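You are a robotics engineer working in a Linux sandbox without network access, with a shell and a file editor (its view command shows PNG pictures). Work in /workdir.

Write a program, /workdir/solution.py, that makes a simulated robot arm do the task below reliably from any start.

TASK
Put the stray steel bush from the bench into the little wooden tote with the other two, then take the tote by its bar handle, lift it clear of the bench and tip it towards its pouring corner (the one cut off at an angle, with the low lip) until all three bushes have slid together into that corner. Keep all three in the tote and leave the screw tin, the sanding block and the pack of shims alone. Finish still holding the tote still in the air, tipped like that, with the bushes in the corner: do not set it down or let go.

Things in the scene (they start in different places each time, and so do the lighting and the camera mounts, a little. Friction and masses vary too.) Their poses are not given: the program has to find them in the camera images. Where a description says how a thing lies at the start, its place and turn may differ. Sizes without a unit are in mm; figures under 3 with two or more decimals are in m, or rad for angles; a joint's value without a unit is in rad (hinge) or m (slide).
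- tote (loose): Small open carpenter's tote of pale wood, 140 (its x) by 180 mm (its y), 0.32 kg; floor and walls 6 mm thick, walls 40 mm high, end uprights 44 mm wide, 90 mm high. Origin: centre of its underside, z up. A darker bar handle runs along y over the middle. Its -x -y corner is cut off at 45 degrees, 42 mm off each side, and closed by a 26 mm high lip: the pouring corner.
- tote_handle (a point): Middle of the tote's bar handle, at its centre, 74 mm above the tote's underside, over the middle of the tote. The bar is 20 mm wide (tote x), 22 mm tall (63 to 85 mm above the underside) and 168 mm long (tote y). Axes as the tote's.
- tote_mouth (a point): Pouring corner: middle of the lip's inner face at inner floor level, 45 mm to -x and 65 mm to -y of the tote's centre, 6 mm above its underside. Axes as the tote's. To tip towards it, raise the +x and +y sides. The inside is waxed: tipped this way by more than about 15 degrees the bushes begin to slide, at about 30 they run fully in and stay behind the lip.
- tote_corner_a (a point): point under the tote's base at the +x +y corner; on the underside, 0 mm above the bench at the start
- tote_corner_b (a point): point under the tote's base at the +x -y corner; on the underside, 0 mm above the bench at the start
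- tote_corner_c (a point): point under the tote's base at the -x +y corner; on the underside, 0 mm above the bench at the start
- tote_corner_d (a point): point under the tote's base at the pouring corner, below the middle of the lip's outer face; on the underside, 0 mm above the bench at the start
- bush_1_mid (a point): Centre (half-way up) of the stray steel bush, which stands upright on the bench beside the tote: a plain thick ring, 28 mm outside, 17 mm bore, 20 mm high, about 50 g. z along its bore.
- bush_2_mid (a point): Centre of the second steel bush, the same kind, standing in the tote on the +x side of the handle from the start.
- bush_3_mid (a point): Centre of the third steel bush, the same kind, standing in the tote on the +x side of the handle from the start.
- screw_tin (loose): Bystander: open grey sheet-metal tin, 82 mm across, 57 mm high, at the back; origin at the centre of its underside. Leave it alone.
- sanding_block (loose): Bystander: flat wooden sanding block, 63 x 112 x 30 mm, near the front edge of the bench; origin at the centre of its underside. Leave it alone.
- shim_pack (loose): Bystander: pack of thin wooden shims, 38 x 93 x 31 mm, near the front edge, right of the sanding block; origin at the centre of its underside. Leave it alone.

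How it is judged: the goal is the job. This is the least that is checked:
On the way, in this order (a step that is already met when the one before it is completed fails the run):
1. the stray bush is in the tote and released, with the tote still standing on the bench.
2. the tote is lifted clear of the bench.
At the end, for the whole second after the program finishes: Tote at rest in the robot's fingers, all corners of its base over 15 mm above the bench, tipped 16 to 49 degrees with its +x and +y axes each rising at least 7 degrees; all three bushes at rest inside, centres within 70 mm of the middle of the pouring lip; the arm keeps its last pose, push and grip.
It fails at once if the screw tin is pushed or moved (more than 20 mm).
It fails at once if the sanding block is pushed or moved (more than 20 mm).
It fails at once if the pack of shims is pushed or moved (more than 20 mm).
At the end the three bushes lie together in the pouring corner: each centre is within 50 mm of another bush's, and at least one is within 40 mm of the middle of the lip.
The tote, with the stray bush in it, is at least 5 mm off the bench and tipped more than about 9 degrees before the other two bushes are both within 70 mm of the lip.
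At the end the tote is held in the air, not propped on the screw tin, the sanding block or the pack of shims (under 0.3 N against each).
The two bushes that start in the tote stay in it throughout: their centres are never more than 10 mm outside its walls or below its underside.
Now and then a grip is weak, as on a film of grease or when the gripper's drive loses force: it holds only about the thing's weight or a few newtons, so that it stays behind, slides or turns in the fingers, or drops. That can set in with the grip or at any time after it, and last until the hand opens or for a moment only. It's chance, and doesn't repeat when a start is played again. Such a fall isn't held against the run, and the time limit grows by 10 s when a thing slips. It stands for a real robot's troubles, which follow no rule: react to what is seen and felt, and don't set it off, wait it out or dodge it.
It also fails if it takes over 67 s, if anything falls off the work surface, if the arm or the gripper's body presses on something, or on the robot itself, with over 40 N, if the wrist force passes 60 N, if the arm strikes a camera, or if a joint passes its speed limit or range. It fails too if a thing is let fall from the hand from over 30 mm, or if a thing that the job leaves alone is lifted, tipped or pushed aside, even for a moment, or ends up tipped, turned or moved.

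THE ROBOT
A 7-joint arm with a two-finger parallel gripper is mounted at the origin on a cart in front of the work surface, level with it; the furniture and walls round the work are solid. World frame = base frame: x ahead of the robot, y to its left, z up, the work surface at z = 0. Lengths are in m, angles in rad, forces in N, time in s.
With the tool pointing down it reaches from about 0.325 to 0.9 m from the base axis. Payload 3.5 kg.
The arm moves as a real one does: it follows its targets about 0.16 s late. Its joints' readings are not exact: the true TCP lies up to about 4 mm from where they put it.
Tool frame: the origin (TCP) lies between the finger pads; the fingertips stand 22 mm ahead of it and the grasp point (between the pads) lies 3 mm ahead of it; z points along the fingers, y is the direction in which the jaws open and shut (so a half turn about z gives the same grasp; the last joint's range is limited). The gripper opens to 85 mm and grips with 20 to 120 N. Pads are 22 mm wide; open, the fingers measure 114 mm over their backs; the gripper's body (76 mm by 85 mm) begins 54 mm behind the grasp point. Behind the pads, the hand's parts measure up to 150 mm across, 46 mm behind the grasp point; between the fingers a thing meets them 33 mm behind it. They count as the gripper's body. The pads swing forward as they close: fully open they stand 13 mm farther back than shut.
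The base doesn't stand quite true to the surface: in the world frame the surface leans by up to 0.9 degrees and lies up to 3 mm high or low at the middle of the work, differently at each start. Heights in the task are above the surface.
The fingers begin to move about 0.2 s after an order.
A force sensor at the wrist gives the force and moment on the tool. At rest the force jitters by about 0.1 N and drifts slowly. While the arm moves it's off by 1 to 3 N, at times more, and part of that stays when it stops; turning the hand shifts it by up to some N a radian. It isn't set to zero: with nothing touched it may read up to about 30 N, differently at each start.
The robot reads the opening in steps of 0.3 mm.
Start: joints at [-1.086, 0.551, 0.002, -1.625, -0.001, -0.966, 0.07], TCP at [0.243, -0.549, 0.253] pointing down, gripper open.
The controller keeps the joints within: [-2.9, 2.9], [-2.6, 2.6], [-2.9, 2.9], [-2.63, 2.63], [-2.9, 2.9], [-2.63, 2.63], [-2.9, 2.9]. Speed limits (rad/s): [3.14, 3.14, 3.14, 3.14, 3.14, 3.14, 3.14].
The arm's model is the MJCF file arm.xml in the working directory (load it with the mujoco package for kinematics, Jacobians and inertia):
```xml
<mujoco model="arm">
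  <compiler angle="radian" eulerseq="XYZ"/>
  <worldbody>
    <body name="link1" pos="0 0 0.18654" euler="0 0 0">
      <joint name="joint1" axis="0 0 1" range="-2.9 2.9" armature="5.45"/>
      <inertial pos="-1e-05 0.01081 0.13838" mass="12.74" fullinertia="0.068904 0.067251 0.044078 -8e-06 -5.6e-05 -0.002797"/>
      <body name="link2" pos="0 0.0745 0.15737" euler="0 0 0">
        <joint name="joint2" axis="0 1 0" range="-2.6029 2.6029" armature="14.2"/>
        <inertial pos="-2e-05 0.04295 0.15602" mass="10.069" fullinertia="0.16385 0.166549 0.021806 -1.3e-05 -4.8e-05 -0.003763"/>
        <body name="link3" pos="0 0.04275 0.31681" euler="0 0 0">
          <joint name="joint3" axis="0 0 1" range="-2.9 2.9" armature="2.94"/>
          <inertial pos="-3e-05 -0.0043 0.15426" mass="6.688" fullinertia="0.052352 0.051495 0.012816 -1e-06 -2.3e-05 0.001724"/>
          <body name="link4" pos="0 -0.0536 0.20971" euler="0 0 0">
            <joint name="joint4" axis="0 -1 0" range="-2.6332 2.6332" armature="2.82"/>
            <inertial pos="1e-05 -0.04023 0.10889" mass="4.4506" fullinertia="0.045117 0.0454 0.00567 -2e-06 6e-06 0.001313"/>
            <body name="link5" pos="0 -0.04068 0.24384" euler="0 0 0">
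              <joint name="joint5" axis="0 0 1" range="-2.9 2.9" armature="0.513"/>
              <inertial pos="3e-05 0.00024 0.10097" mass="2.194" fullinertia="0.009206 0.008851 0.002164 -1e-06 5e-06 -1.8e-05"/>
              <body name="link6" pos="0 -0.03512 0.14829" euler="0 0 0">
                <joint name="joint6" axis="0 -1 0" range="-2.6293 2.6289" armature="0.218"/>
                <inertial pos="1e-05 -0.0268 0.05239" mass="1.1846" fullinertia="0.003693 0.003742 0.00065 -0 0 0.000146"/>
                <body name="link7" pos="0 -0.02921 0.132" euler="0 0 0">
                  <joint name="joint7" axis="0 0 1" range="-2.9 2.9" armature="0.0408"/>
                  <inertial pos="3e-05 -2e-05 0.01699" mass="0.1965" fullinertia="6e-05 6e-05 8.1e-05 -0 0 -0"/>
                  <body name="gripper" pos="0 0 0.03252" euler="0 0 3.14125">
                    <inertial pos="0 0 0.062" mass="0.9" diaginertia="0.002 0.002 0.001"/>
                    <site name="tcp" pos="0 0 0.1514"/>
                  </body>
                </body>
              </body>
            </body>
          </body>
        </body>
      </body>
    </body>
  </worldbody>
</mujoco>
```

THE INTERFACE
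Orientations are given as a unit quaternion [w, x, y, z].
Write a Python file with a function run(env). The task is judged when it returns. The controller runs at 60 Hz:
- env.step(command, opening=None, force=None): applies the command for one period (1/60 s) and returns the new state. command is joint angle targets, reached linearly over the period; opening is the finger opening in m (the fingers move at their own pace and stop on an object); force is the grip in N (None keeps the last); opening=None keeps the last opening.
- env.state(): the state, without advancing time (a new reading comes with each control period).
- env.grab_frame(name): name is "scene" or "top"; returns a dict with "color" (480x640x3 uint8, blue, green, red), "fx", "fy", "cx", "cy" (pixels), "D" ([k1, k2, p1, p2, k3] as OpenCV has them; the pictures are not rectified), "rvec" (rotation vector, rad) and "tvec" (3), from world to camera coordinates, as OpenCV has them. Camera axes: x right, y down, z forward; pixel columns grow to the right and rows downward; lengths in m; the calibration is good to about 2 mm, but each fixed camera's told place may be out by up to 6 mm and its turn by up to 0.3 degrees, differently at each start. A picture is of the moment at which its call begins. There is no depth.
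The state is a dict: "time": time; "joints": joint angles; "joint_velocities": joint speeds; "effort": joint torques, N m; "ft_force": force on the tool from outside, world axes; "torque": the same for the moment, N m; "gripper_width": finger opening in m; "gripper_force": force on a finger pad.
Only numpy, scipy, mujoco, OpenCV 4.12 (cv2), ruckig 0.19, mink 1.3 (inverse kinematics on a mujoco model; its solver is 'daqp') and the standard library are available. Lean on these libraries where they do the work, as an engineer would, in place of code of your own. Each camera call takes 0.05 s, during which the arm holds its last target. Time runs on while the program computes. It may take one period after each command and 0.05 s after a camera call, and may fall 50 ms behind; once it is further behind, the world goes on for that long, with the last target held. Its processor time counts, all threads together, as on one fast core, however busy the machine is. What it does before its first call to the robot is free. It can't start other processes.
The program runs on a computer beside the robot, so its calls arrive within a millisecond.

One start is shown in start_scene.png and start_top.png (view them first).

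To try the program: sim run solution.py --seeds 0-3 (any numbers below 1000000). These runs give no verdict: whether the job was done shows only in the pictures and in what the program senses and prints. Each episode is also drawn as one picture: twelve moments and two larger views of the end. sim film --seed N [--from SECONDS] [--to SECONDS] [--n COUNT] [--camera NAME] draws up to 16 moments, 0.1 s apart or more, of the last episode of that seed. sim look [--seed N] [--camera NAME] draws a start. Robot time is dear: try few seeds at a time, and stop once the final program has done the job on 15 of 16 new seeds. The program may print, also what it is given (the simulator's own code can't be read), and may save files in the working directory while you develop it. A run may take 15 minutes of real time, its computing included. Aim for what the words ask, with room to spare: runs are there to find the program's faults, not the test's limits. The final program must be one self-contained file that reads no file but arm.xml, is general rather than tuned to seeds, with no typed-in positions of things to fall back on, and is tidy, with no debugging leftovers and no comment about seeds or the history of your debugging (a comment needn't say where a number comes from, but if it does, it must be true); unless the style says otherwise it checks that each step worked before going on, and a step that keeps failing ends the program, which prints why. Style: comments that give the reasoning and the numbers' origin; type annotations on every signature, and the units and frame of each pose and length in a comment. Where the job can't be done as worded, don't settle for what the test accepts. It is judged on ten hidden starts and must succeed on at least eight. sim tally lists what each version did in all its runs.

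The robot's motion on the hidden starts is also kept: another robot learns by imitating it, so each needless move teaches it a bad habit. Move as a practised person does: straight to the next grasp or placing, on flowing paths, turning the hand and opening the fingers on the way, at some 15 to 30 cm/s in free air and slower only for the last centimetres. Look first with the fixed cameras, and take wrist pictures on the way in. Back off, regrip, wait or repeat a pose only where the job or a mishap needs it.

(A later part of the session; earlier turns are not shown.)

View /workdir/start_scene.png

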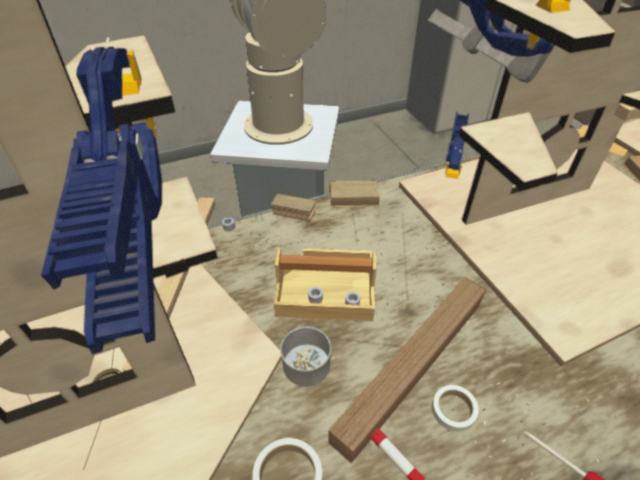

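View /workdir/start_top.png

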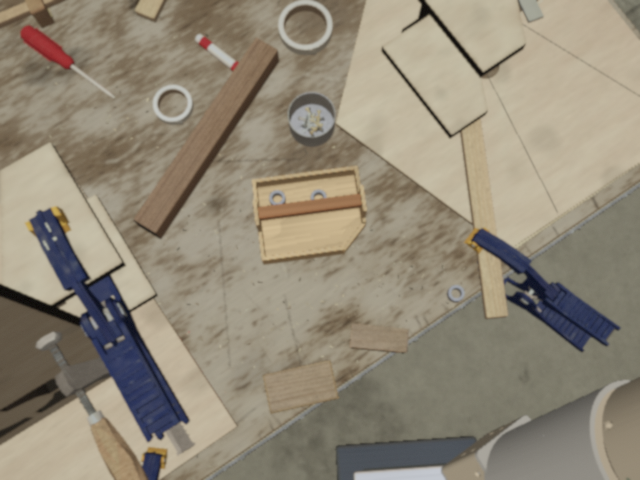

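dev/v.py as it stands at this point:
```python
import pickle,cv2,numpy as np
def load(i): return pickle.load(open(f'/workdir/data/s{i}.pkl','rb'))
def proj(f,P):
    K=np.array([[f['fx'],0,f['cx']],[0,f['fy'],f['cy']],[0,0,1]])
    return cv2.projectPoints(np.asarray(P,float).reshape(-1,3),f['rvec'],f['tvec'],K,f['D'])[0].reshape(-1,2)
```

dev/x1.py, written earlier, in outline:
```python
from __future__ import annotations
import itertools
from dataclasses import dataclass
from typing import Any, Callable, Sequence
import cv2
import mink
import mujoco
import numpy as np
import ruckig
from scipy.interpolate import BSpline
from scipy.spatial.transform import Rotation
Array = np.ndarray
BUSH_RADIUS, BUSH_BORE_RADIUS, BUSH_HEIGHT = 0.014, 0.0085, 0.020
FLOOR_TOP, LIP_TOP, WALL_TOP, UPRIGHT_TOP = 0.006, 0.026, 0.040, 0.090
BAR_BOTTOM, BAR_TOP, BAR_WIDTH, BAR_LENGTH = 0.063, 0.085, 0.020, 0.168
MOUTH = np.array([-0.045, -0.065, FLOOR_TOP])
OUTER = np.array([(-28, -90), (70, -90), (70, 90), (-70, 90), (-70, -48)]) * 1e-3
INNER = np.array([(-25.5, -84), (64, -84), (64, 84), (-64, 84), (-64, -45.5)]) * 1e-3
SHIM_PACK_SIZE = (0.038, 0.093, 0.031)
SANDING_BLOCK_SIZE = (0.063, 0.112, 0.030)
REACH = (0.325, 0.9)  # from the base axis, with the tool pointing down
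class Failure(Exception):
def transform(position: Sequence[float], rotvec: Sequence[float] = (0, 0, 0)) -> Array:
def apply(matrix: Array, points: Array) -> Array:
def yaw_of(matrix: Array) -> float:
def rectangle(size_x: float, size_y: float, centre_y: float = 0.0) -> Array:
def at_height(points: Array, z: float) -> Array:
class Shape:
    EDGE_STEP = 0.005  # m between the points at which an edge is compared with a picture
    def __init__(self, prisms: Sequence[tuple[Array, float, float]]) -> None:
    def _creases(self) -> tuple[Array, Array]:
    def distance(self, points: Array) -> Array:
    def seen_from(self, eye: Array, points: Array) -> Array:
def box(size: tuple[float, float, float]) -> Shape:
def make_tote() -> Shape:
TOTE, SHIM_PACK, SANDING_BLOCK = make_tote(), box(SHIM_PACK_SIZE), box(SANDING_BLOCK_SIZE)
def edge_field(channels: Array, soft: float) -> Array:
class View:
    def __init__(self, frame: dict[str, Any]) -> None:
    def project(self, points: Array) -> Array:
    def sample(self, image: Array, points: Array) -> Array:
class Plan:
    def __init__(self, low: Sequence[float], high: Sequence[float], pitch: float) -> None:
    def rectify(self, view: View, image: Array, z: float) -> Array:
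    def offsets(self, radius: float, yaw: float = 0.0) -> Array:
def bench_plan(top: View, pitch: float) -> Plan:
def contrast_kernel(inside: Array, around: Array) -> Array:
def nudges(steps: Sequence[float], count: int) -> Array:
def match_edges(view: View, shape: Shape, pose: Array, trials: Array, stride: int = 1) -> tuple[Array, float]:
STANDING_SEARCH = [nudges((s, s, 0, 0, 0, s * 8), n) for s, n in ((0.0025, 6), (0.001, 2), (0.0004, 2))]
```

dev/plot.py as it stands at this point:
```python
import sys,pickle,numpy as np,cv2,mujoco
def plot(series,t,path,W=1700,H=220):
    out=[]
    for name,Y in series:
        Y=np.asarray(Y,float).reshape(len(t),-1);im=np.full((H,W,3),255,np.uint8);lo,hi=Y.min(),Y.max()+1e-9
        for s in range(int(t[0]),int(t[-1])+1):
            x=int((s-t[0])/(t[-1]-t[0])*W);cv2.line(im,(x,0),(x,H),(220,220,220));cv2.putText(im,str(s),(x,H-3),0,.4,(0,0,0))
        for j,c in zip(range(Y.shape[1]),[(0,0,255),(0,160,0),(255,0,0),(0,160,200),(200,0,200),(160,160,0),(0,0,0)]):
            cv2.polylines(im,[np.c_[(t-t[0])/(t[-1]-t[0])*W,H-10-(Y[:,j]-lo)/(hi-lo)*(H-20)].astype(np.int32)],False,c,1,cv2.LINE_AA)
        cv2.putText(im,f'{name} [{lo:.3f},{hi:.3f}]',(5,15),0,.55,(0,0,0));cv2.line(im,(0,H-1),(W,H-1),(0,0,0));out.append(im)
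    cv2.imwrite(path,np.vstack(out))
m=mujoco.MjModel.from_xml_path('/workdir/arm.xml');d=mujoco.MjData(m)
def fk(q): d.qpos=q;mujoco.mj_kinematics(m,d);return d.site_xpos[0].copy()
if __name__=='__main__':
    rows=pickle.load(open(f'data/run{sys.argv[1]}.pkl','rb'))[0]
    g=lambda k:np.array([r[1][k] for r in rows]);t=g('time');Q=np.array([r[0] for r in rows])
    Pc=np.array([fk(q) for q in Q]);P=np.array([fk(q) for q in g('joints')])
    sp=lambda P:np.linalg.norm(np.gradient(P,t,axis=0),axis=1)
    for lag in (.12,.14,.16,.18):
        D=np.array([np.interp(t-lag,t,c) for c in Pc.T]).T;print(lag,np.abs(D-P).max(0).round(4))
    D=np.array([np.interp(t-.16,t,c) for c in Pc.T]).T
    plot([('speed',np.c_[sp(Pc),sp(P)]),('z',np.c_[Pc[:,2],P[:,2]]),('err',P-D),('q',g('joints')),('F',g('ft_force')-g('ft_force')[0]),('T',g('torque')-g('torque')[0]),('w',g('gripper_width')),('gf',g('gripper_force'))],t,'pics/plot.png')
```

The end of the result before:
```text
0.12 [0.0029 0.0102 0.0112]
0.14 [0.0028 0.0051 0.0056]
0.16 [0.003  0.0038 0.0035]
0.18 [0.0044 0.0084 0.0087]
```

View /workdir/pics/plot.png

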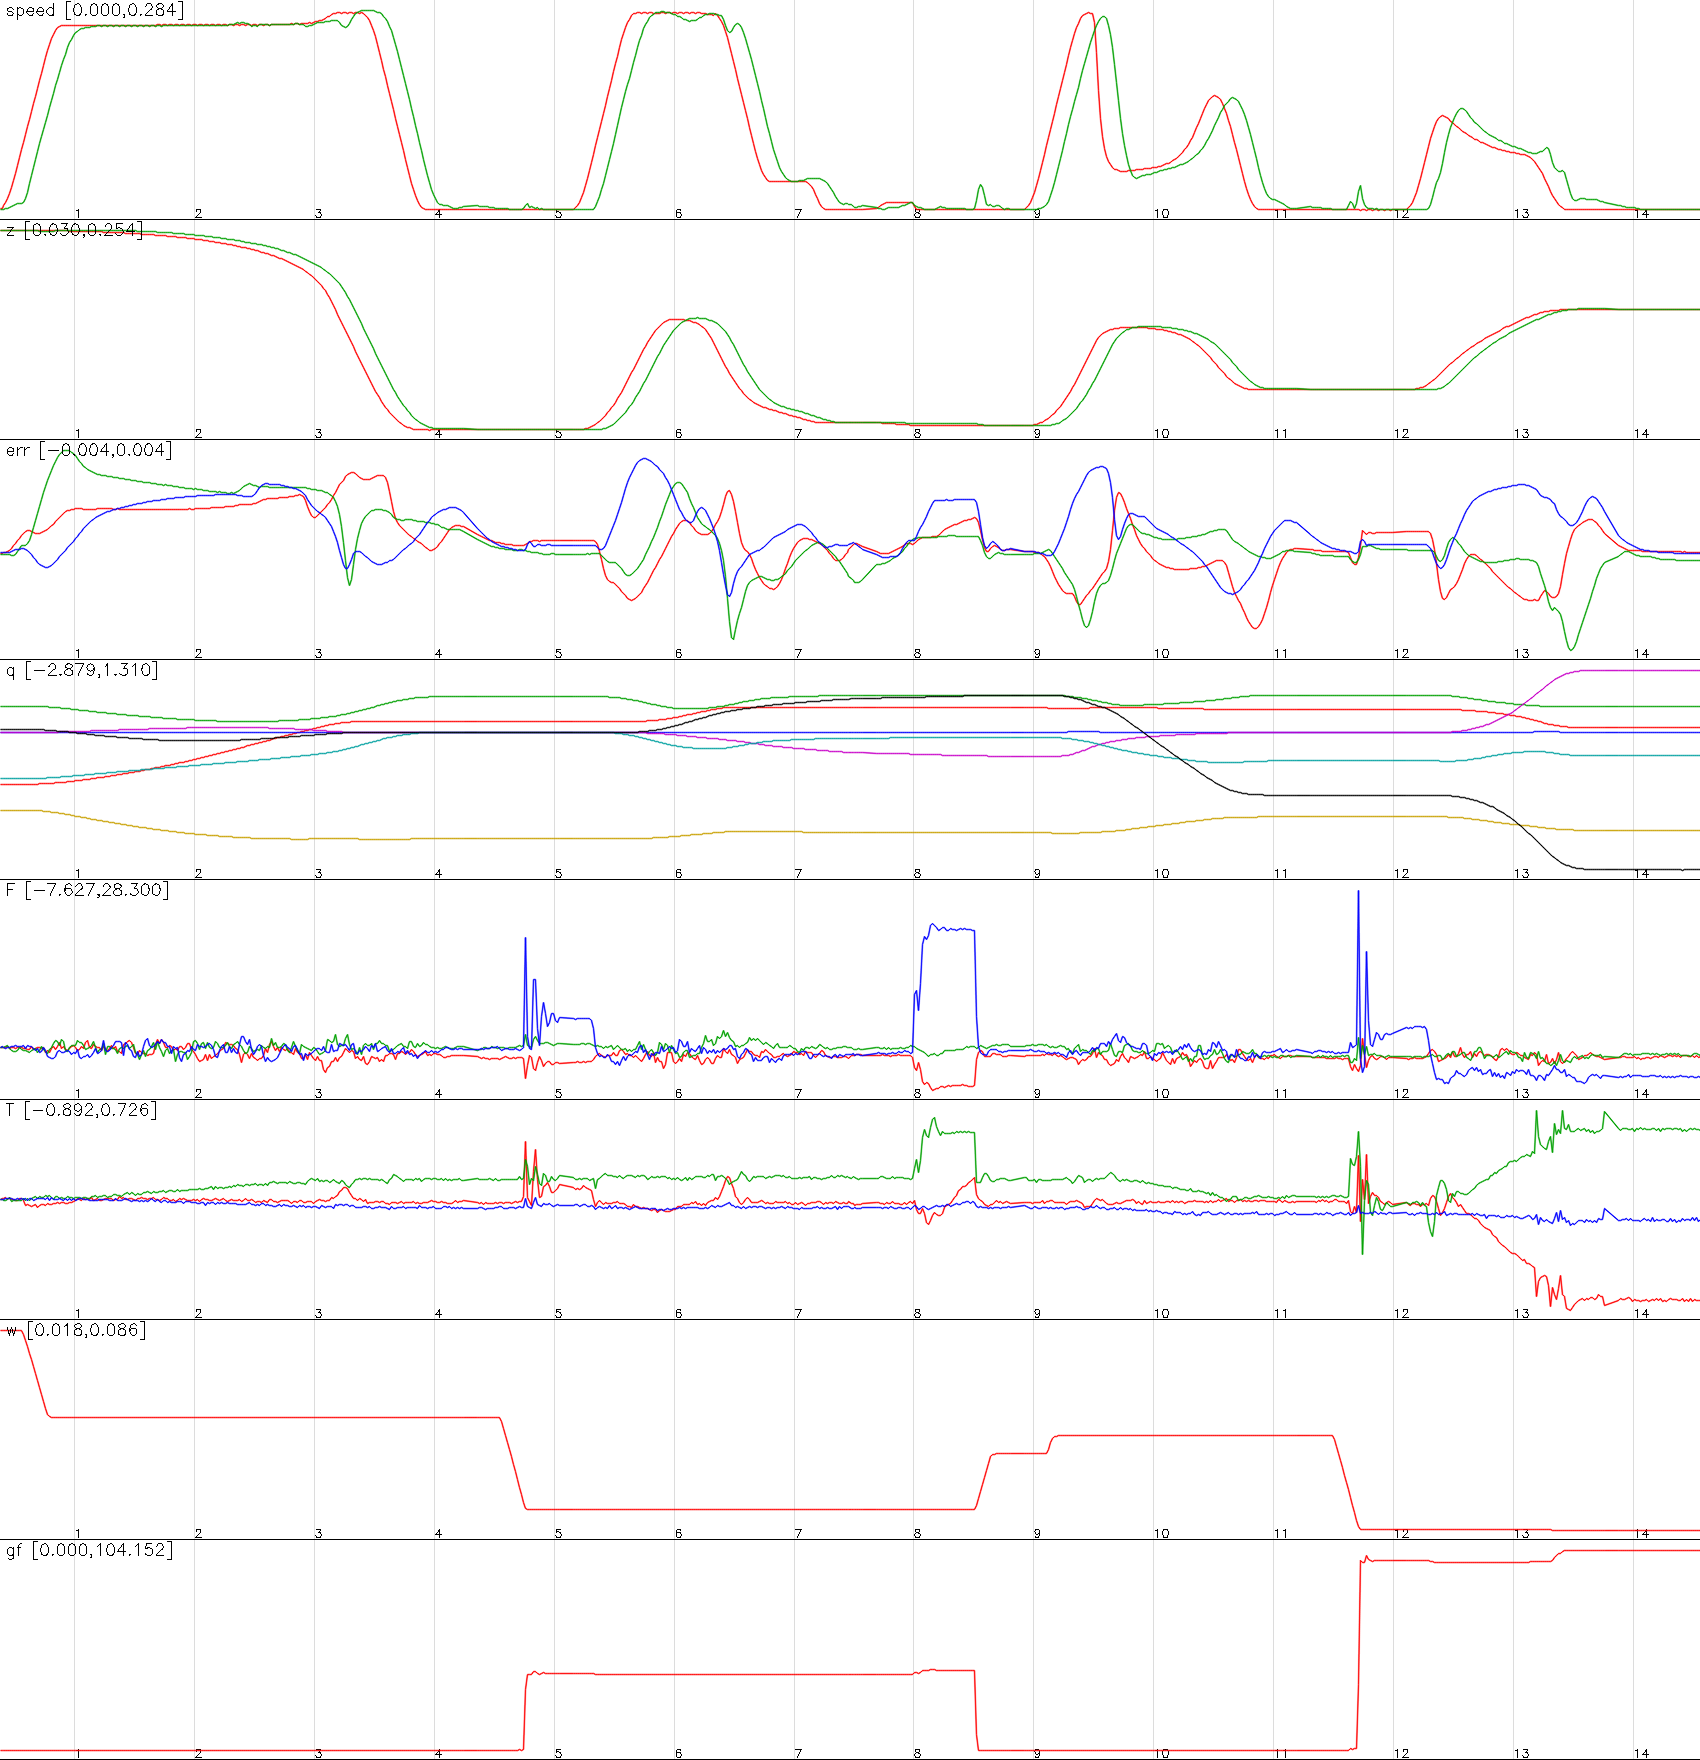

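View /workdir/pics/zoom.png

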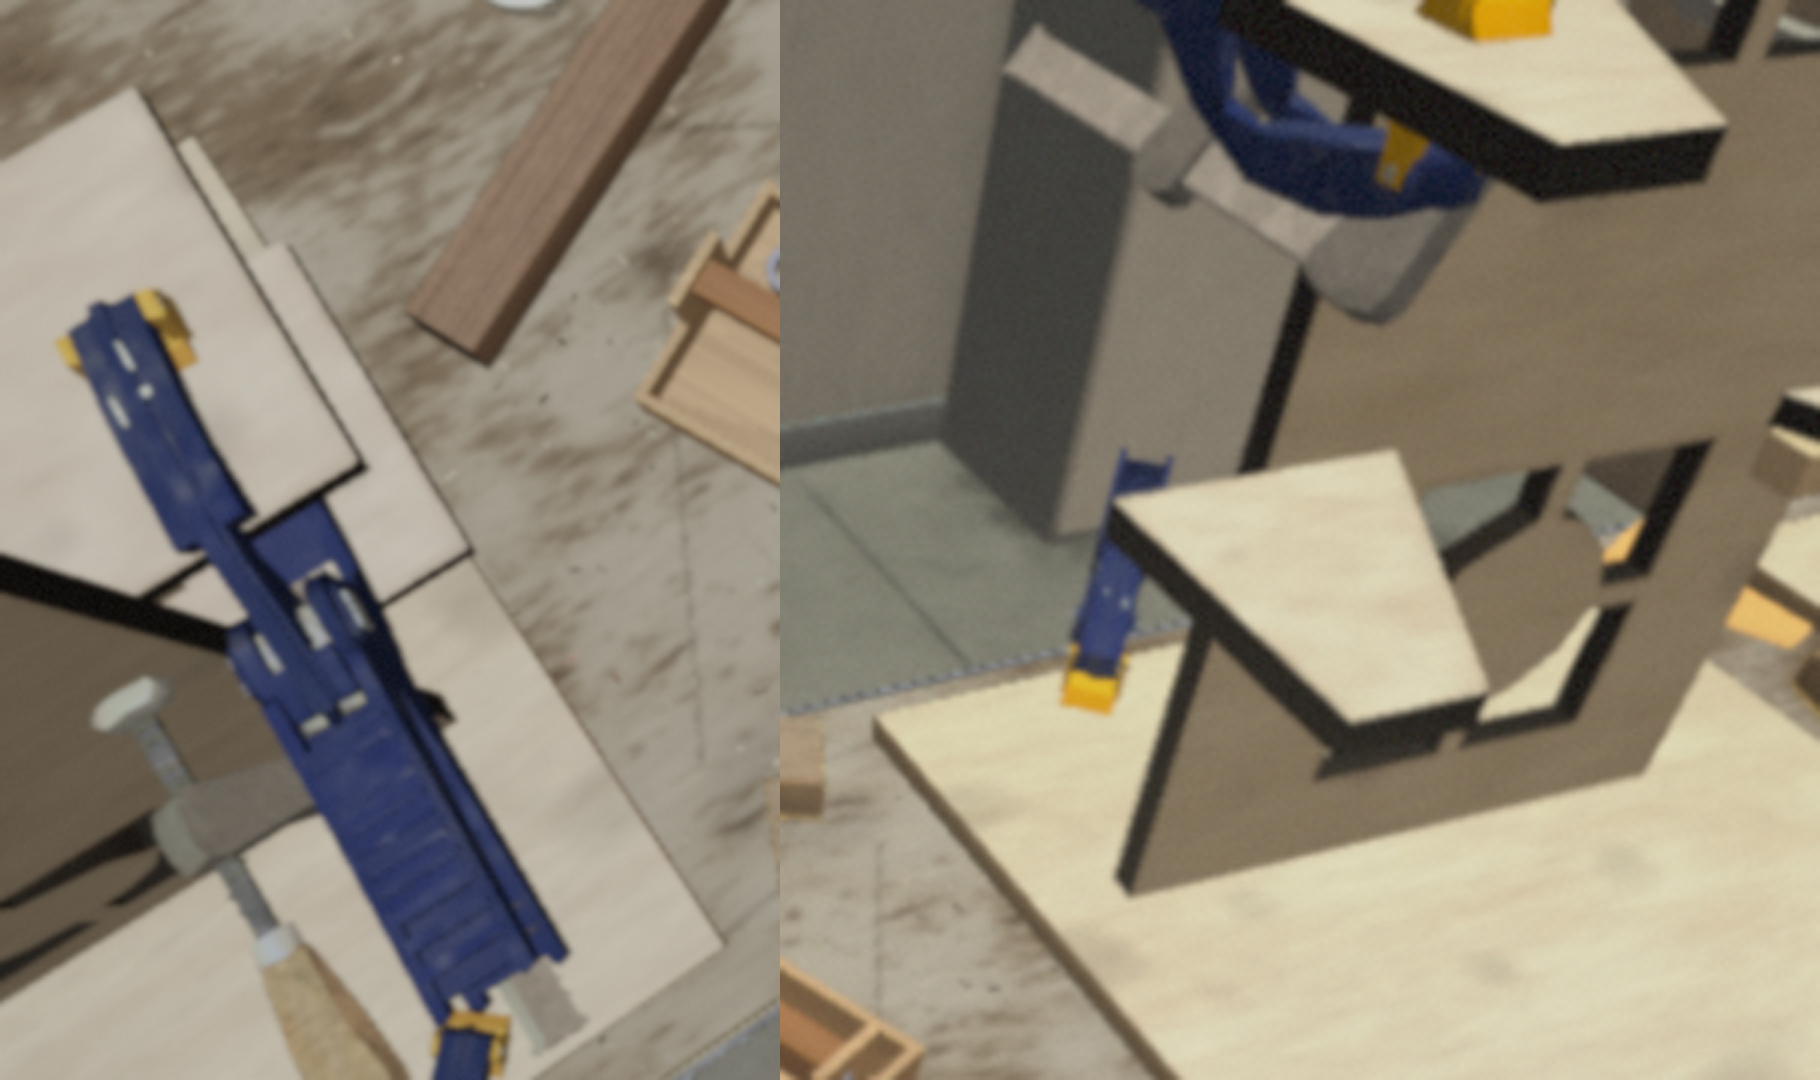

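```bash
cd /workdir; cat >> dev/v.py <<'E'
def ray(f,uv):
    K=np.array([[f['fx'],0,f['cx']],[0,f['fy'],f['cy']],[0,0,1]]);R=cv2.Rodrigues(f['rvec'])[0]
    x=cv2.undistortPoints(np.array([[uv]],float),K,f['D'])[0,0];d=R.T@[x[0],x[1],1];return -R.T@f['tvec'],d/np.linalg.norm(d)
def tri(fr,a,b):
    A=0;B=0;rs=[ray(fr['top'],a),ray(fr['scene'],b)]
    for o,d in rs: M=np.eye(3)-np.outer(d,d);A=A+M;B=B+M@o
    p=np.linalg.solve(A,B);return p.round(3),np.linalg.norm(np.cross(p-rs[0][0],rs[0][1])).round(4)
def atz(f,uv,z):
    o,d=ray(f,uv);return (o+d*(z-o[2])/d[2]).round(3)
E
python - <<'E'
import sys; sys.path.insert(0,'dev')
from v import *
fr=load(4)[0]
T=lambda x,y:(x/3,y/3+120);S=lambda x,y:((x-780)/4+380,y/4)
print('low',tri(fr,T(470,548),S(1113,500)),tri(fr,T(287,243),S(1352,722)))
print('up',tri(fr,T(135,90),S(1560,145)),atz(fr['top'],T(360,465),.5),atz(fr['top'],T(140,595),.5))
print('chisel',tri(fr,T(585,1020),S(1005,68)),tri(fr,T(450,715),S(1310,260)))
for z in(.45,.55,.65,.7):print('clamp end',z,atz(fr['top'],T(568,955),z),atz(fr['top'],T(440,1015),z))
print('pad',tri(fr,T(145,295),S(1475,15)))
a=cv2.resize(fr['top']['color'][0:360,320:640],None,fx=3,fy=3,interpolation=cv2.INTER_CUBIC)
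b=cv2.resize(fr['scene']['color'][0:360,0:280],None,fx=3,fy=3,interpolation=cv2.INTER_CUBIC)
cv2.imwrite('pics/zoom.png',np.hstack([a,b]))
E
sim film --seed 3 --from 2 --to 14.5 --n 6 --camera scene
```

View /workdir/pics/zoom.png

```text
low (array([0.413, 0.417, 0.283]), np.float64(0.0003)) (array([0.555, 0.496, 0.28 ]), np.float64(0.0012))
up (array([0.56 , 0.491, 0.491]), np.float64(0.0008)) [0.416 0.411 0.5  ] [0.377 0.487 0.5  ]
chisel (array([0.219, 0.356, 0.396]), np.float64(0.0018)) (array([0.343, 0.449, 0.36 ]), np.float64(0.0364))
clamp end 0.45 [0.245 0.354 0.45 ] [0.227 0.399 0.45 ]
clamp end 0.55 [0.248 0.337 0.55 ] [0.232 0.377 0.55 ]
clamp end 0.65 [0.25 0.32 0.65] [0.237 0.356 0.65 ]
clamp end 0.7 [0.252 0.312 0.7  ] [0.24  0.345 0.7  ]
pad (array([0.481, 0.482, 0.503]), np.float64(0.0017))
picture: /workdir/pics/part_1_3.png
```

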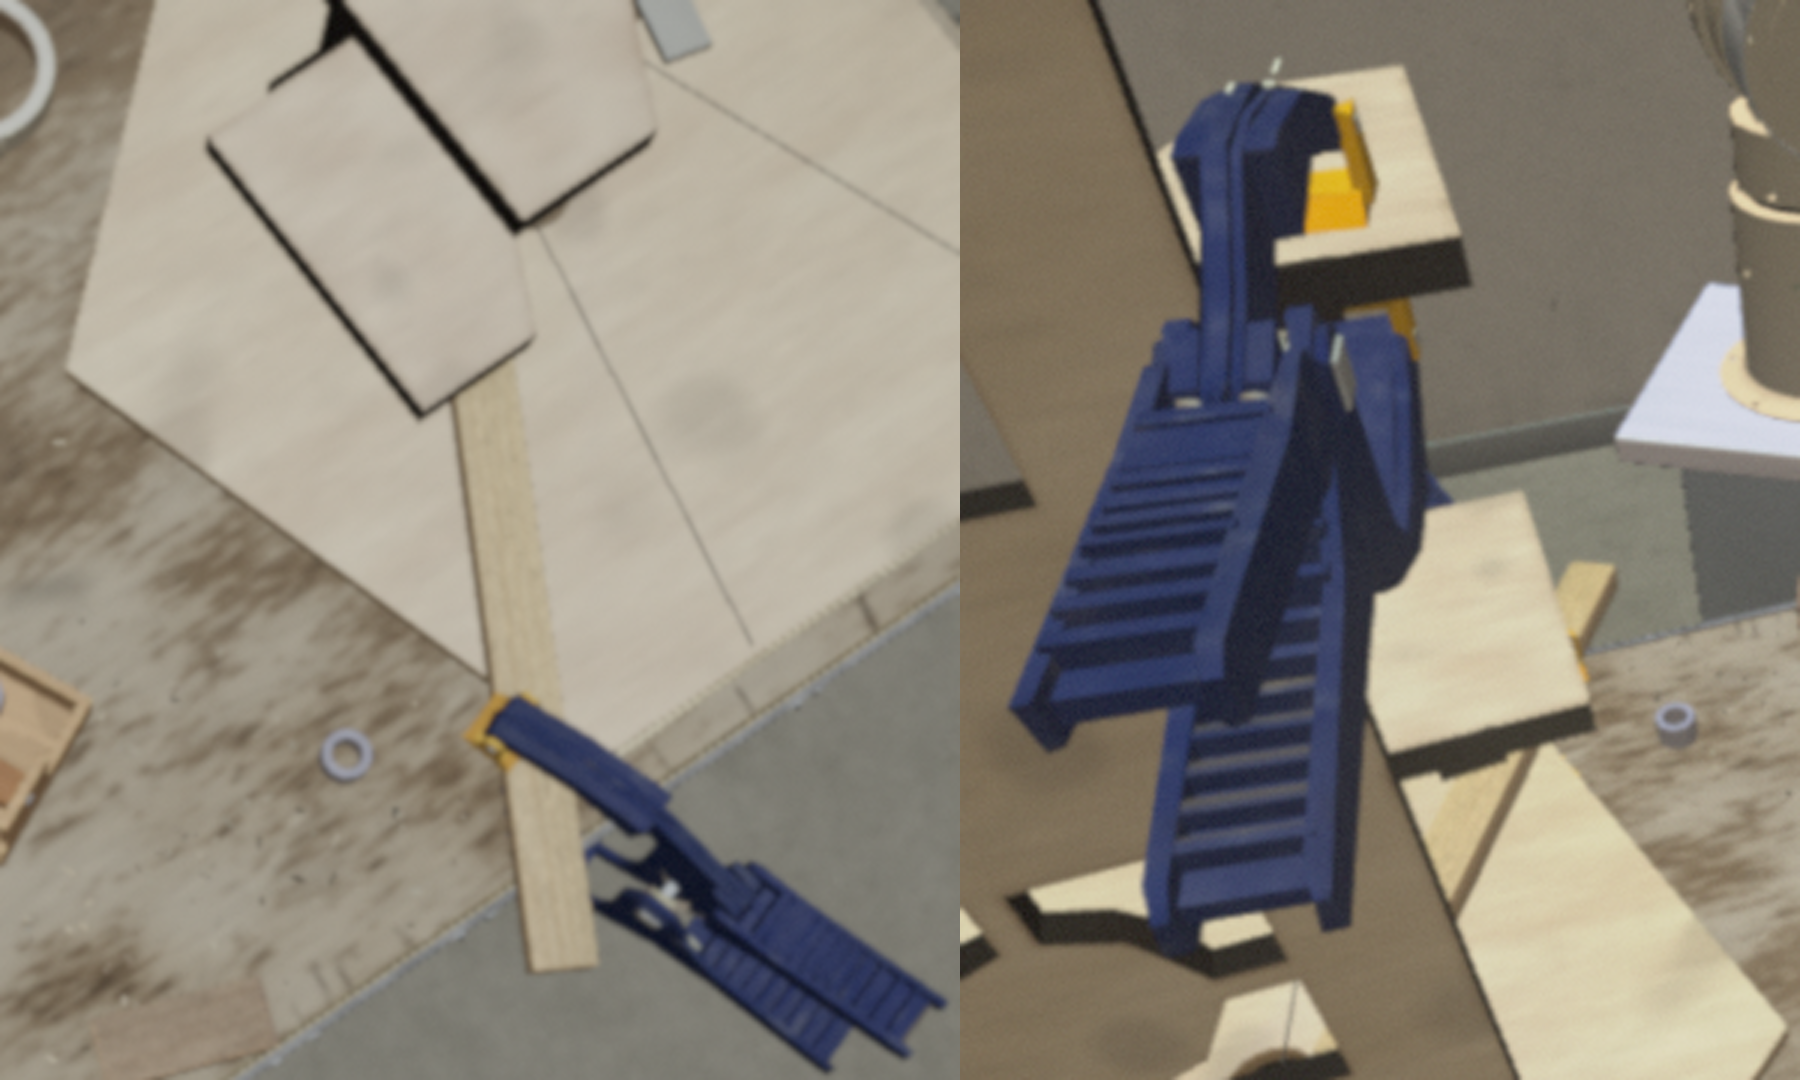

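```bash
cd /workdir; cat > dev/geo.py <<'E'
import numpy as np,mujoco,re
x=open('/workdir/arm.xml').read()
G={'link2':[('cylinder',(0,-.0,0,0,.125,0),.085),('cylinder',(0,.043,0,0,.043,.32),.07)],
 'link3':[('cylinder',(0,0,0,0,0,.21),.062),('cylinder',(0,.07,.21,0,-.054,.21),.062)],
 'link4':[('cylinder',(0,0,0,0,-.105,0),.062),('cylinder',(0,-.0407,0,0,-.0407,.244),.052)],
 'link5':[('cylinder',(0,0,0,0,0,.148),.046),('cylinder',(0,.058,.148,0,-.035,.148),.044)],
 'link6':[('cylinder',(0,0,0,0,-.068,0),.044),('cylinder',(0,-.029,0,0,-.029,.132),.036)],
 'gripper':[('cylinder',(0,0,-.03,0,0,.085),.043)]}
for b,gs in G.items():
    x=re.sub(f'(<body name="{b}"[^>]*>)',lambda m:m[1]+''.join(f'<geom name="{b}_{i}" type="{t}" fromto="{" ".join(map(str,f))}" size="{r}"/>' for i,(t,f,r) in enumerate(gs)),x)
a=np.arctan2(.48,.877);u=np.array([np.cos(a),np.sin(a)]);n=np.array([-u[1],u[0]])
def bx(name,u0,u1,n0,n1,z0,z1):
    c=u*(u0+u1)/2+n*(n0+n1)/2
    return f'<geom name="o_{name}" type="box" pos="{c[0]} {c[1]} {(z0+z1)/2}" euler="0 0 {a}" size="{(u1-u0)/2} {(n1-n0)/2} {(z1-z0)/2}"/>'
obs=bx('Llow',.56,.73,.163,.4,.26,.29)+bx('Lup',.56,.73,.163,.4,.47,.5)+bx('Lclamp',.37,.65,.175,.25,.40,.62)+bx('Lchis',.36,.55,.19,.25,.35,.42)+bx('Lpanel',.55,.6,.22,.5,0,.8)\
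 +bx('Rlow',.535,.70,-.5,-.29,.26,.29)+bx('Rup',.535,.70,-.5,-.30,.47,.5)+bx('Rclamp',.6,.9,-.4,-.31,.38,.6)
x=x.replace('<worldbody>','<worldbody>'+obs)
m=mujoco.MjModel.from_xml_string(x);d=mujoco.MjData(m)
names=[m.geom(i).name for i in range(m.ngeom)]
O=[i for i,s in enumerate(names) if s[:2]=='o_'];A=[i for i in range(m.ngeom) if i not in O]
def clear(q):
    d.qpos=q;mujoco.mj_kinematics(m,d)
    return min((mujoco.mj_geomDistance(m,d,i,j,.2,None),names[i],names[j]) for i in A for j in O)
if __name__=='__main__':
    import pickle,cv2,sys;sys.path.insert(0,'dev');from v import proj
    rows,frames,marks=pickle.load(open('data/run3.pkl','rb'));R=[]
    for nm,t,pose,k in marks:
        if nm not in('pre','gripped','end'):continue
        col=[]
        for _,st,f in frames[k:k+2]:
            print(nm,clear(st['joints']));im=f['color'].copy()
            for i in range(m.ngeom):
                s=m.geom_size[i]
                if i in O: continue
                P=np.array([(s[0]*np.cos(a),s[0]*np.sin(a),z*s[1]) for a in np.linspace(0,6.28,30) for z in(-1,1)])
                cv2.polylines(im,[cv2.convexHull(proj(f,P@d.geom_xmat[i].reshape(3,3).T+d.geom_xpos[i]).astype(np.int32))],True,(0,0,255),1)
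            col.append(im)
        R.append(np.vstack(col))
    cv2.imwrite('pics/zoom.png',np.hstack(R))
E
python dev/geo.py
```

View /workdir/pics/zoom.png

```text
pre (0.09367681853354436, 'link3_0', 'o_Lclamp')
pre (0.09368504857691644, 'link3_0', 'o_Lclamp')
gripped (0.029133506201452972, 'link3_0', 'o_Lclamp')
gripped (0.02912917084870159, 'link3_0', 'o_Lclamp')
end (0.09145888892661151, 'link5_1', 'o_Rup')
end (0.09145655109324993, 'link5_1', 'o_Rup')
```

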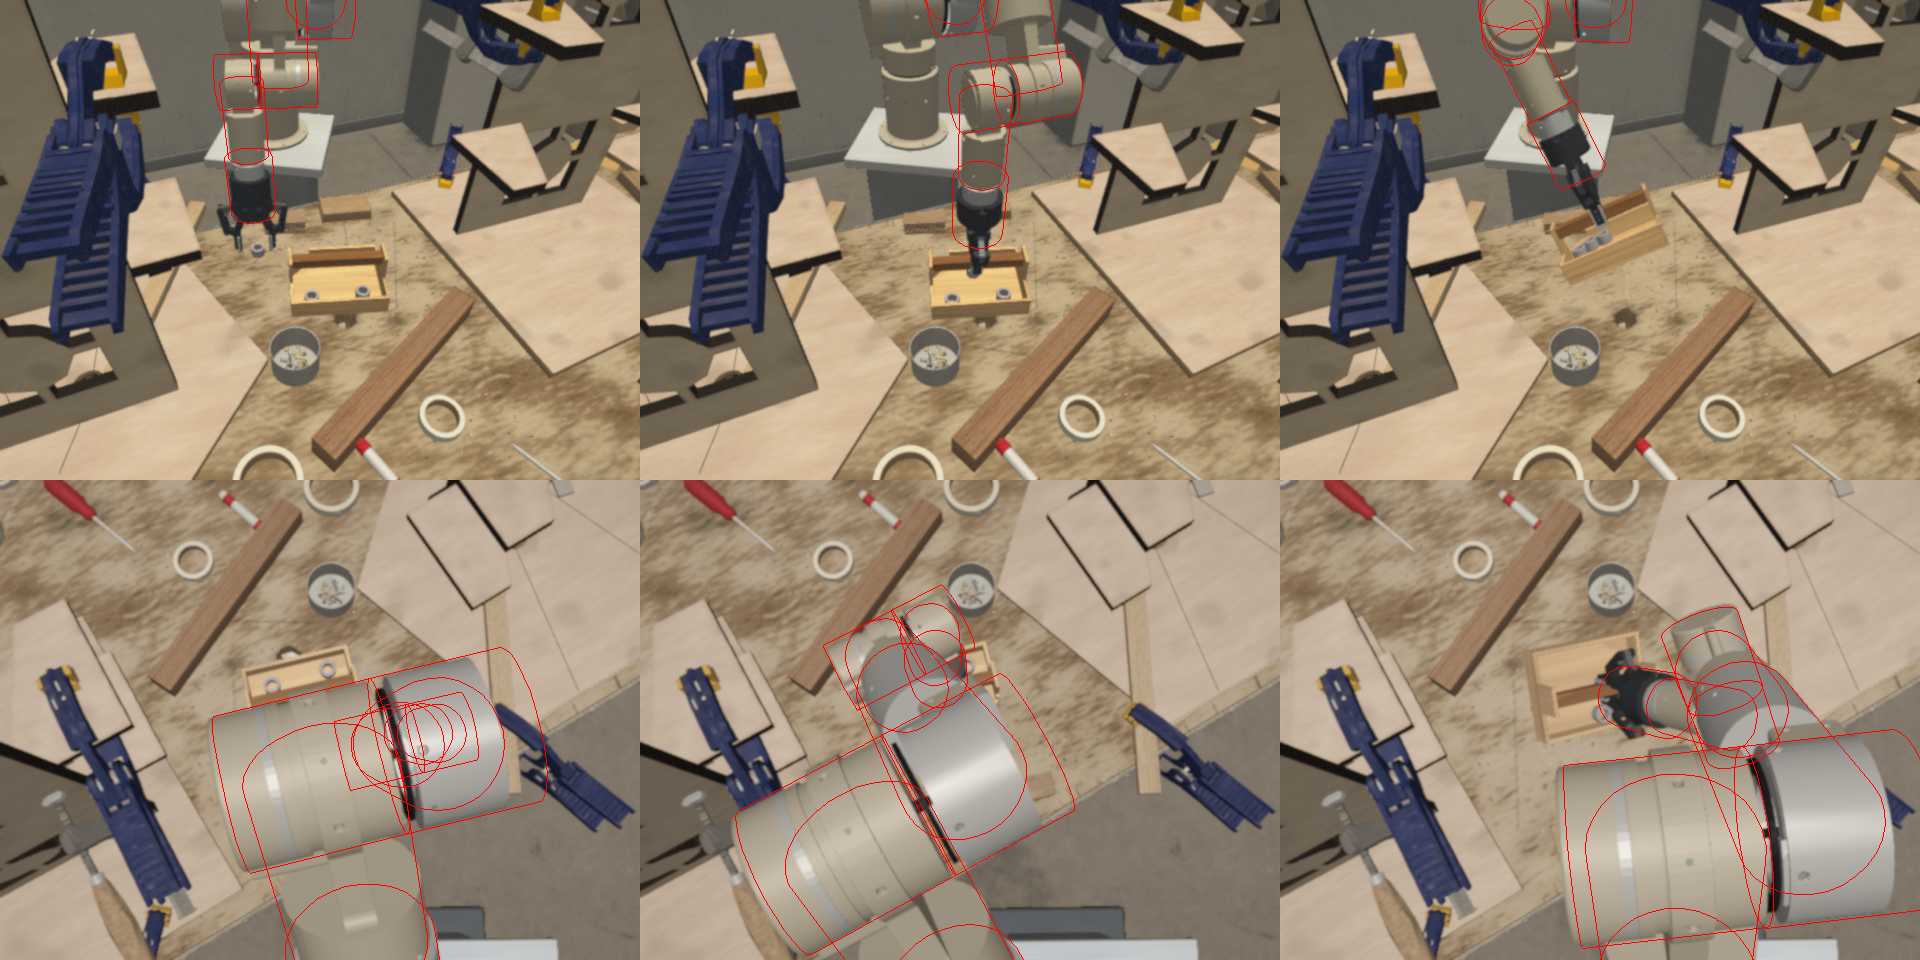

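```bash
cd /workdir; sed -i "s/.175,.25,.40,.62/.17,.25,.40,.66/; s/(0,0,0,0,-.105,0),.062/(0,0,0,0,-.085,0),.058/" dev/geo.py; cat > dev/t3.py <<'E'
import sys;sys.path.insert(0,'dev')
import geo
from x1 import *
model=mujoco.MjModel.from_xml_path('arm.xml')
def ik(pose,q3,q0):
    c=mink.Configuration(model,q0);t=mink.FrameTask('tcp','site',1,.3);p=mink.PostureTask(model,[0,0,.05,0,0,0,0]);p.set_target(np.array([0,0,q3,0,0,0,0]))
    t.set_target(mink.SE3.from_matrix(hand_transform(pose)@TOOL_DOWN))
    for _ in range(60): c.integrate_inplace(mink.solve_ik(c,[t,p],1,'daqp',1e-3,limits=[]),.5)
    return c.q.copy()
def poses(x,y,yaw,lean):
    T=transform((x,y,0),(0,0,yaw));tilt=-np.radians(lean)*T[:2,1]
    P=np.r_[apply(T,np.array([-.04,0,.037])),tilt,yaw]
    axis=T[:3,:3]@np.array([1,-1,0])/2**.5;a=np.radians(35);R=Rotation.from_rotvec(axis*a)
    return dict(place=P,above=shifted(P,(0,0,.11)),handle=np.r_[x,y,.075,0,0,yaw],tip=np.r_[T[:3,3]+(0,0,.105)+R.apply([0,0,.075]),axis[:2]*a,yaw])
for c in [(.53,.30,-52,7),(.53,.30,-52,0),(.46,.27,-50,0),(.52,.29,10,7),(.52,.28,48,7),(.57,.16,48,7),(.57,.16,-50,7)]:
    print(c)
    for n,P in poses(c[0],c[1],np.radians(c[2]),c[3]).items():
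        s=''
        for q3 in(0,.25,.5,.75,1.0):
            q=ik(P,q3,np.array([.5-q3,.7,q3,-1.9,q3,-.5,0]));cl=geo.clear(q)
            s+='| %4.0f %-5s %-6s q5 %5.2f q6 %5.2f '%(cl[0]*1e3,cl[1][4:],cl[2][2:],q[4],q[5])
        print('  %-7s'%n,s)
E
python dev/t3.py
```

```text
(0.53, 0.3, -52, 7)
  place   |  -38 3_0   Lclamp q5 -0.25 q6 -0.52 |  -15 5_1   Lchis  q5 -0.61 q6 -0.55 |    0 5_1   Lchis  q5 -0.88 q6 -0.63 |   14 5_1   Lchis  q5 -1.06 q6 -0.76 |   25 5_1   Lchis  q5 -1.18 q6 -0.93 
  above   |  -46 5_1   Lclamp q5 -0.18 q6 -0.73 |  -43 5_1   Lclamp q5 -0.41 q6 -0.74 |  -36 5_1   Lclamp q5 -0.59 q6 -0.78 |  -27 5_1   Lclamp q5 -0.73 q6 -0.85 |  -17 5_1   Lclamp q5 -0.85 q6 -0.94 
  handle  |  -18 3_0   Lclamp q5  0.00 q6 -0.62 |   21 3_1   Lclamp q5 -0.30 q6 -0.61 |   36 5_1   Lclamp q5 -0.57 q6 -0.64 |   45 5_1   Lclamp q5 -0.79 q6 -0.71 |   56 5_1   Lclamp q5 -0.95 q6 -0.83 
  tip     |  -74 5_0   Lclamp q5 -0.11 q6 -0.02 |  -15 6_0   Lclamp q5  1.77 q6  0.59 |  -15 5_1   Lclamp q5  1.71 q6  0.71 |  -19 5_1   Lclamp q5  1.67 q6  0.84 |  -22 5_1   Lclamp q5  1.65 q6  0.99 
(0.53, 0.3, -52, 0)
  place   |  -46 3_0   Lclamp q5  0.00 q6 -0.55 |   -3 3_1   Lclamp q5 -0.36 q6 -0.53 |   19 5_1   Lclamp q5 -0.68 q6 -0.57 |   32 5_1   Lclamp q5 -0.92 q6 -0.67 |   43 5_1   Lclamp q5 -1.08 q6 -0.82 
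  above   |  -13 5_1   Lup    q5  0.00 q6 -0.75 |  -15 5_1   Lup    q5 -0.22 q6 -0.74 |  -12 5_1   Lup    q5 -0.41 q6 -0.75 |   -1 5_1   Lup    q5 -0.58 q6 -0.79 |   10 5_1   Lclamp q5 -0.73 q6 -0.87 
  handle  |  -18 3_0   Lclamp q5  0.00 q6 -0.62 |   21 3_1   Lclamp q5 -0.30 q6 -0.61 |   36 5_1   Lclamp q5 -0.57 q6 -0.64 |   45 5_1   Lclamp q5 -0.79 q6 -0.71 |   56 5_1   Lclamp q5 -0.95 q6 -0.83 
  tip     |  -74 5_0   Lclamp q5 -0.11 q6 -0.02 |  -15 6_0   Lclamp q5  1.77 q6  0.59 |  -15 5_1   Lclamp q5  1.71 q6  0.71 |  -19 5_1   Lclamp q5  1.67 q6  0.84 |  -22 5_1   Lclamp q5  1.65 q6  0.99 
(0.46, 0.27, -50, 0)
  place   |   -7 3_0   Lclamp q5  0.00 q6 -0.40 |    8 5_1   Lclamp q5 -0.47 q6 -0.37 |   27 5_1   Lclamp q5 -0.86 q6 -0.43 |   43 5_1   Lclamp q5 -1.08 q6 -0.55 |   55 5_1   Lclamp q5 -1.19 q6 -0.72 
  above   |  -13 5_1   Lclamp q5  0.00 q6 -0.63 |  -15 5_1   Lclamp q5 -0.22 q6 -0.62 |  -11 5_1   Lclamp q5 -0.41 q6 -0.63 |   -3 5_1   Lclamp q5 -0.57 q6 -0.66 |    8 5_1   Lclamp q5 -0.70 q6 -0.72 
  handle  |   18 3_0   Lclamp q5  0.00 q6 -0.48 |   25 5_1   Lclamp q5 -0.35 q6 -0.46 |   34 5_1   Lclamp q5 -0.65 q6 -0.50 |   48 5_1   Lclamp q5 -0.87 q6 -0.58 |   62 5_1   Lclamp q5 -1.02 q6 -0.70 
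  tip     |  -35 5_1   Lclamp q5  1.67 q6  0.47 |  -39 5_1   Lclamp q5  1.63 q6  0.58 |  -42 5_1   Lclamp q5  1.61 q6  0.70 |  -44 5_1   Lclamp q5  1.61 q6  0.81 |  -46 5_1   Lclamp q5  1.63 q6  0.94 
(0.52, 0.29, 10, 7)
  place   |  -13 3_0   Lclamp q5 -0.21 q6 -0.24 |   24 3_1   Lclamp q5 -0.98 q6 -0.25 |   83 5_1   Lclamp q5 -1.29 q6 -0.39 |   93 5_1   Lclamp q5 -1.40 q6 -0.55 |   98 5_1   Lclamp q5 -1.43 q6 -0.73 
  above   |   11 5_1   Lclamp q5 -0.12 q6 -0.49 |   12 5_1   Lclamp q5 -0.40 q6 -0.49 |   20 5_1   Lclamp q5 -0.63 q6 -0.52 |   32 5_1   Lclamp q5 -0.81 q6 -0.57 |   44 5_1   Lclamp q5 -0.93 q6 -0.66 
  handle  |  -11 3_0   Lclamp q5  0.00 q6 -0.60 |   27 3_1   Lclamp q5 -0.31 q6 -0.58 |   40 5_1   Lclamp q5 -0.58 q6 -0.61 |   50 5_1   Lclamp q5 -0.80 q6 -0.69 |   62 5_1   Lclamp q5 -0.96 q6 -0.81 
  tip     |  113 3_1   Lclamp q5  1.48 q6 -0.40 |  151 5_1   Rup    q5  1.44 q6 -0.28 |  156 5_1   Rup    q5  1.39 q6 -0.16 |  159 per_0 Llow   q5  1.00 q6 -0.00 |  158 5_1   Lclamp q5  0.74 q6  0.08 
(0.52, 0.28, 48, 7)
  place   |   -6 3_1   Lclamp q5  0.13 q6 -0.28 |   43 3_1   Lclamp q5 -0.59 q6 -0.21 |  118 5_1   Lclamp q5 -1.20 q6 -0.30 |  133 5_1   Lclamp q5 -1.36 q6 -0.46 |  139 4_1   Rup    q5 -1.42 q6 -0.64 
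  above   |   73 5_1   Lup    q5  0.08 q6 -0.51 |   70 5_1   Lup    q5 -0.20 q6 -0.48 |   71 5_1   Lclamp q5 -0.45 q6 -0.48 |   78 5_1   Lclamp q5 -0.66 q6 -0.51 |   89 5_1   Lclamp q5 -0.83 q6 -0.58 
  handle  |   -7 3_0   Lclamp q5 -0.00 q6 -0.59 |   31 3_1   Lclamp q5 -0.31 q6 -0.57 |   49 5_1   Lclamp q5 -0.58 q6 -0.60 |   58 5_1   Lclamp q5 -0.80 q6 -0.68 |   70 5_1   Lclamp q5 -0.96 q6 -0.80 
  tip     |   67 6_0   Rup    q5  0.87 q6 -0.84 |   68 6_0   Rup    q5  0.73 q6 -0.74 |   68 6_0   Rup    q5  0.58 q6 -0.64 |   66 6_0   Rup    q5  0.40 q6 -0.56 |   61 6_0   Rup    q5  0.17 q6 -0.48 
(0.57, 0.16, 48, 7)
  place   |   65 3_1   Lclamp q5  0.20 q6 -0.33 |   98 6_0   Rlow   q5 -0.40 q6 -0.26 |   91 6_0   Rlow   q5 -1.01 q6 -0.30 |   89 6_0   Rlow   q5 -1.26 q6 -0.44 |   89 6_0   Rlow   q5 -1.35 q6 -0.62 
  above   |   86 3_1   Lclamp q5  0.13 q6 -0.54 |   95 per_0 Rlow   q5 -0.14 q6 -0.51 |   95 per_0 Rlow   q5 -0.38 q6 -0.51 |   95 per_0 Rlow   q5 -0.59 q6 -0.53 |   95 per_0 Rlow   q5 -0.77 q6 -0.60 
  handle  |   39 3_1   Lclamp q5 -0.00 q6 -0.59 |   97 3_1   Lclamp q5 -0.31 q6 -0.57 |  114 per_0 Rlow   q5 -0.58 q6 -0.60 |  114 per_0 Rlow   q5 -0.80 q6 -0.68 |  106 4_1   Rup    q5 -0.96 q6 -0.80 
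  tip     |  -45 5_1   Rup    q5  0.75 q6 -0.99 |  -41 5_1   Rup    q5  0.60 q6 -0.89 |  -35 5_1   Rup    q5  0.45 q6 -0.81 |  -22 5_1   Rup    q5  0.28 q6 -0.74 |   -7 5_1   Rup    q5  0.09 q6 -0.69 
(0.57, 0.16, -50, 7)
  place   |   -6 3_1   Lclamp q5 -0.30 q6 -0.41 |   60 3_1   Lclamp q5 -0.74 q6 -0.44 |  125 5_1   Lclamp q5 -1.02 q6 -0.54 |  136 5_1   Lclamp q5 -1.18 q6 -0.69 |  117 4_1   Rup    q5 -1.27 q6 -0.86 
  above   |   54 3_1   Lclamp q5 -0.20 q6 -0.63 |   90 5_1   Lup    q5 -0.44 q6 -0.64 |   96 5_1   Lup    q5 -0.63 q6 -0.69 |  105 5_1   Lclamp q5 -0.77 q6 -0.75 |  112 5_1   Lclamp q5 -0.88 q6 -0.85 
  handle  |   39 3_1   Lclamp q5  0.00 q6 -0.59 |   97 3_1   Lclamp q5 -0.31 q6 -0.57 |  114 per_0 Rlow   q5 -0.58 q6 -0.60 |  114 per_0 Rlow   q5 -0.80 q6 -0.68 |  106 4_1   Rup    q5 -0.96 q6 -0.80 
  tip     |  110 3_0   Lclamp q5  1.40 q6  0.30 |  125 5_1   Lclamp q5  1.41 q6  0.42 |  127 5_1   Lclamp q5  1.42 q6  0.53 |  129 5_1   Lclamp q5  1.45 q6  0.64 |  130 5_1   Lclamp q5  1.48 q6  0.77
```

```bash
cd /workdir; cat > dev/t4.py <<'E'
import sys;sys.path.insert(0,'dev')
import geo
from x1 import *
model=mujoco.MjModel.from_xml_path('arm.xml')
t=mink.FrameTask('tcp','site',1,.3);p=mink.PostureTask(model,[0,0,.05,0,0,0,0])
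def ik(pose,q3,q0,n):
    c=mink.Configuration(model,q0);p.set_target(np.array([0,0,q3,0,0,0,0]))
    t.set_target(mink.SE3.from_matrix(hand_transform(pose)@TOOL_DOWN))
    for _ in range(n): c.integrate_inplace(mink.solve_ik(c,[t,p],1,'daqp',1e-4,limits=[]),.7)
    return c.q.copy()
pos=[(.53,.31),(.45,.26),(.57,.16),(.54,.22),(.47,.2),(.56,.28)]
for q3 in(.4,.6,.8,1.0,1.2):
  s='q3 %.1f '%q3
  for phi in(-20,-10,0,10,20,35,50,65):
    cl=[];q6=[];dq=[]
    for x,y in pos:
        r=np.arctan2(y,x);h=r+np.pi+np.radians(phi);axis=np.array([-np.sin(h),np.cos(h),0])
        q=ik(np.r_[x,y,.075,0,0,0],q3,np.array([0,.7,q3,-1.9,-q3,-.5,0]),30);q0=q
        for u in np.linspace(0,1,15):
            a=np.radians(35)*u;R=Rotation.from_rotvec(axis*a)
            q=ik(np.r_[np.array([x,y,.03+.075*u])+R.apply([0,0,.075]),axis[:2]*a,0],q3,q,5);q6.append(abs(q[5]))
        cl.append(geo.clear(q)[0]);dq.append(q[4]-q0[4])
    s+='| %d: %4.0f %.2f %4.1f'%(phi,min(cl)*1e3,min(q6),max(dq,key=abs))
  print(s)
E
python dev/t4.py
```

```text
q3 0.4 | -20:   23 0.28 -1.9| -10:   63 0.22 -2.2| 0:  106 0.16 -2.5| 10:  126 0.08 -3.0| 20:  106 0.00  0.3| 35:   66 0.18  2.0| 50:   29 0.32  1.6| 65:   -8 0.43  1.3
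q3 0.6 | -20:   23 0.36 -1.6| -10:   62 0.31 -1.9| 0:  102 0.25 -2.1| 10:  126 0.19 -2.4| 20:  113 0.07 -3.1| 35:   75 0.00  1.7| 50:   43 0.27  1.7| 65:    5 0.40  1.4
q3 0.8 | -20:   23 0.45 -1.3| -10:   61 0.40 -1.6| 0:  101 0.34 -1.8| 10:  126 0.28 -2.0| 20:  112 0.20 -2.3| 35:   87 0.00 -2.6| 50:   57 0.22  1.8| 65:   21 0.38  1.5
q3 1.0 | -20:   24 0.54 -1.1| -10:   61 0.49 -1.3| 0:  100 0.44 -1.5| 10:  126 0.37 -1.7| 20:  112 0.30 -1.9| 35:   87 0.11 -2.2| 50:   57 0.15  1.7| 65:   23 0.36  1.4
q3 1.2 | -20:   24 0.65 -0.9| -10:   62 0.60 -1.1| 0:  101 0.54 -1.3| 10:  126 0.48 -1.4| 20:  112 0.40 -1.5| 35:   87 0.24 -1.5| 50:   57 0.01  0.7| 65:   23 0.35  1.3
```

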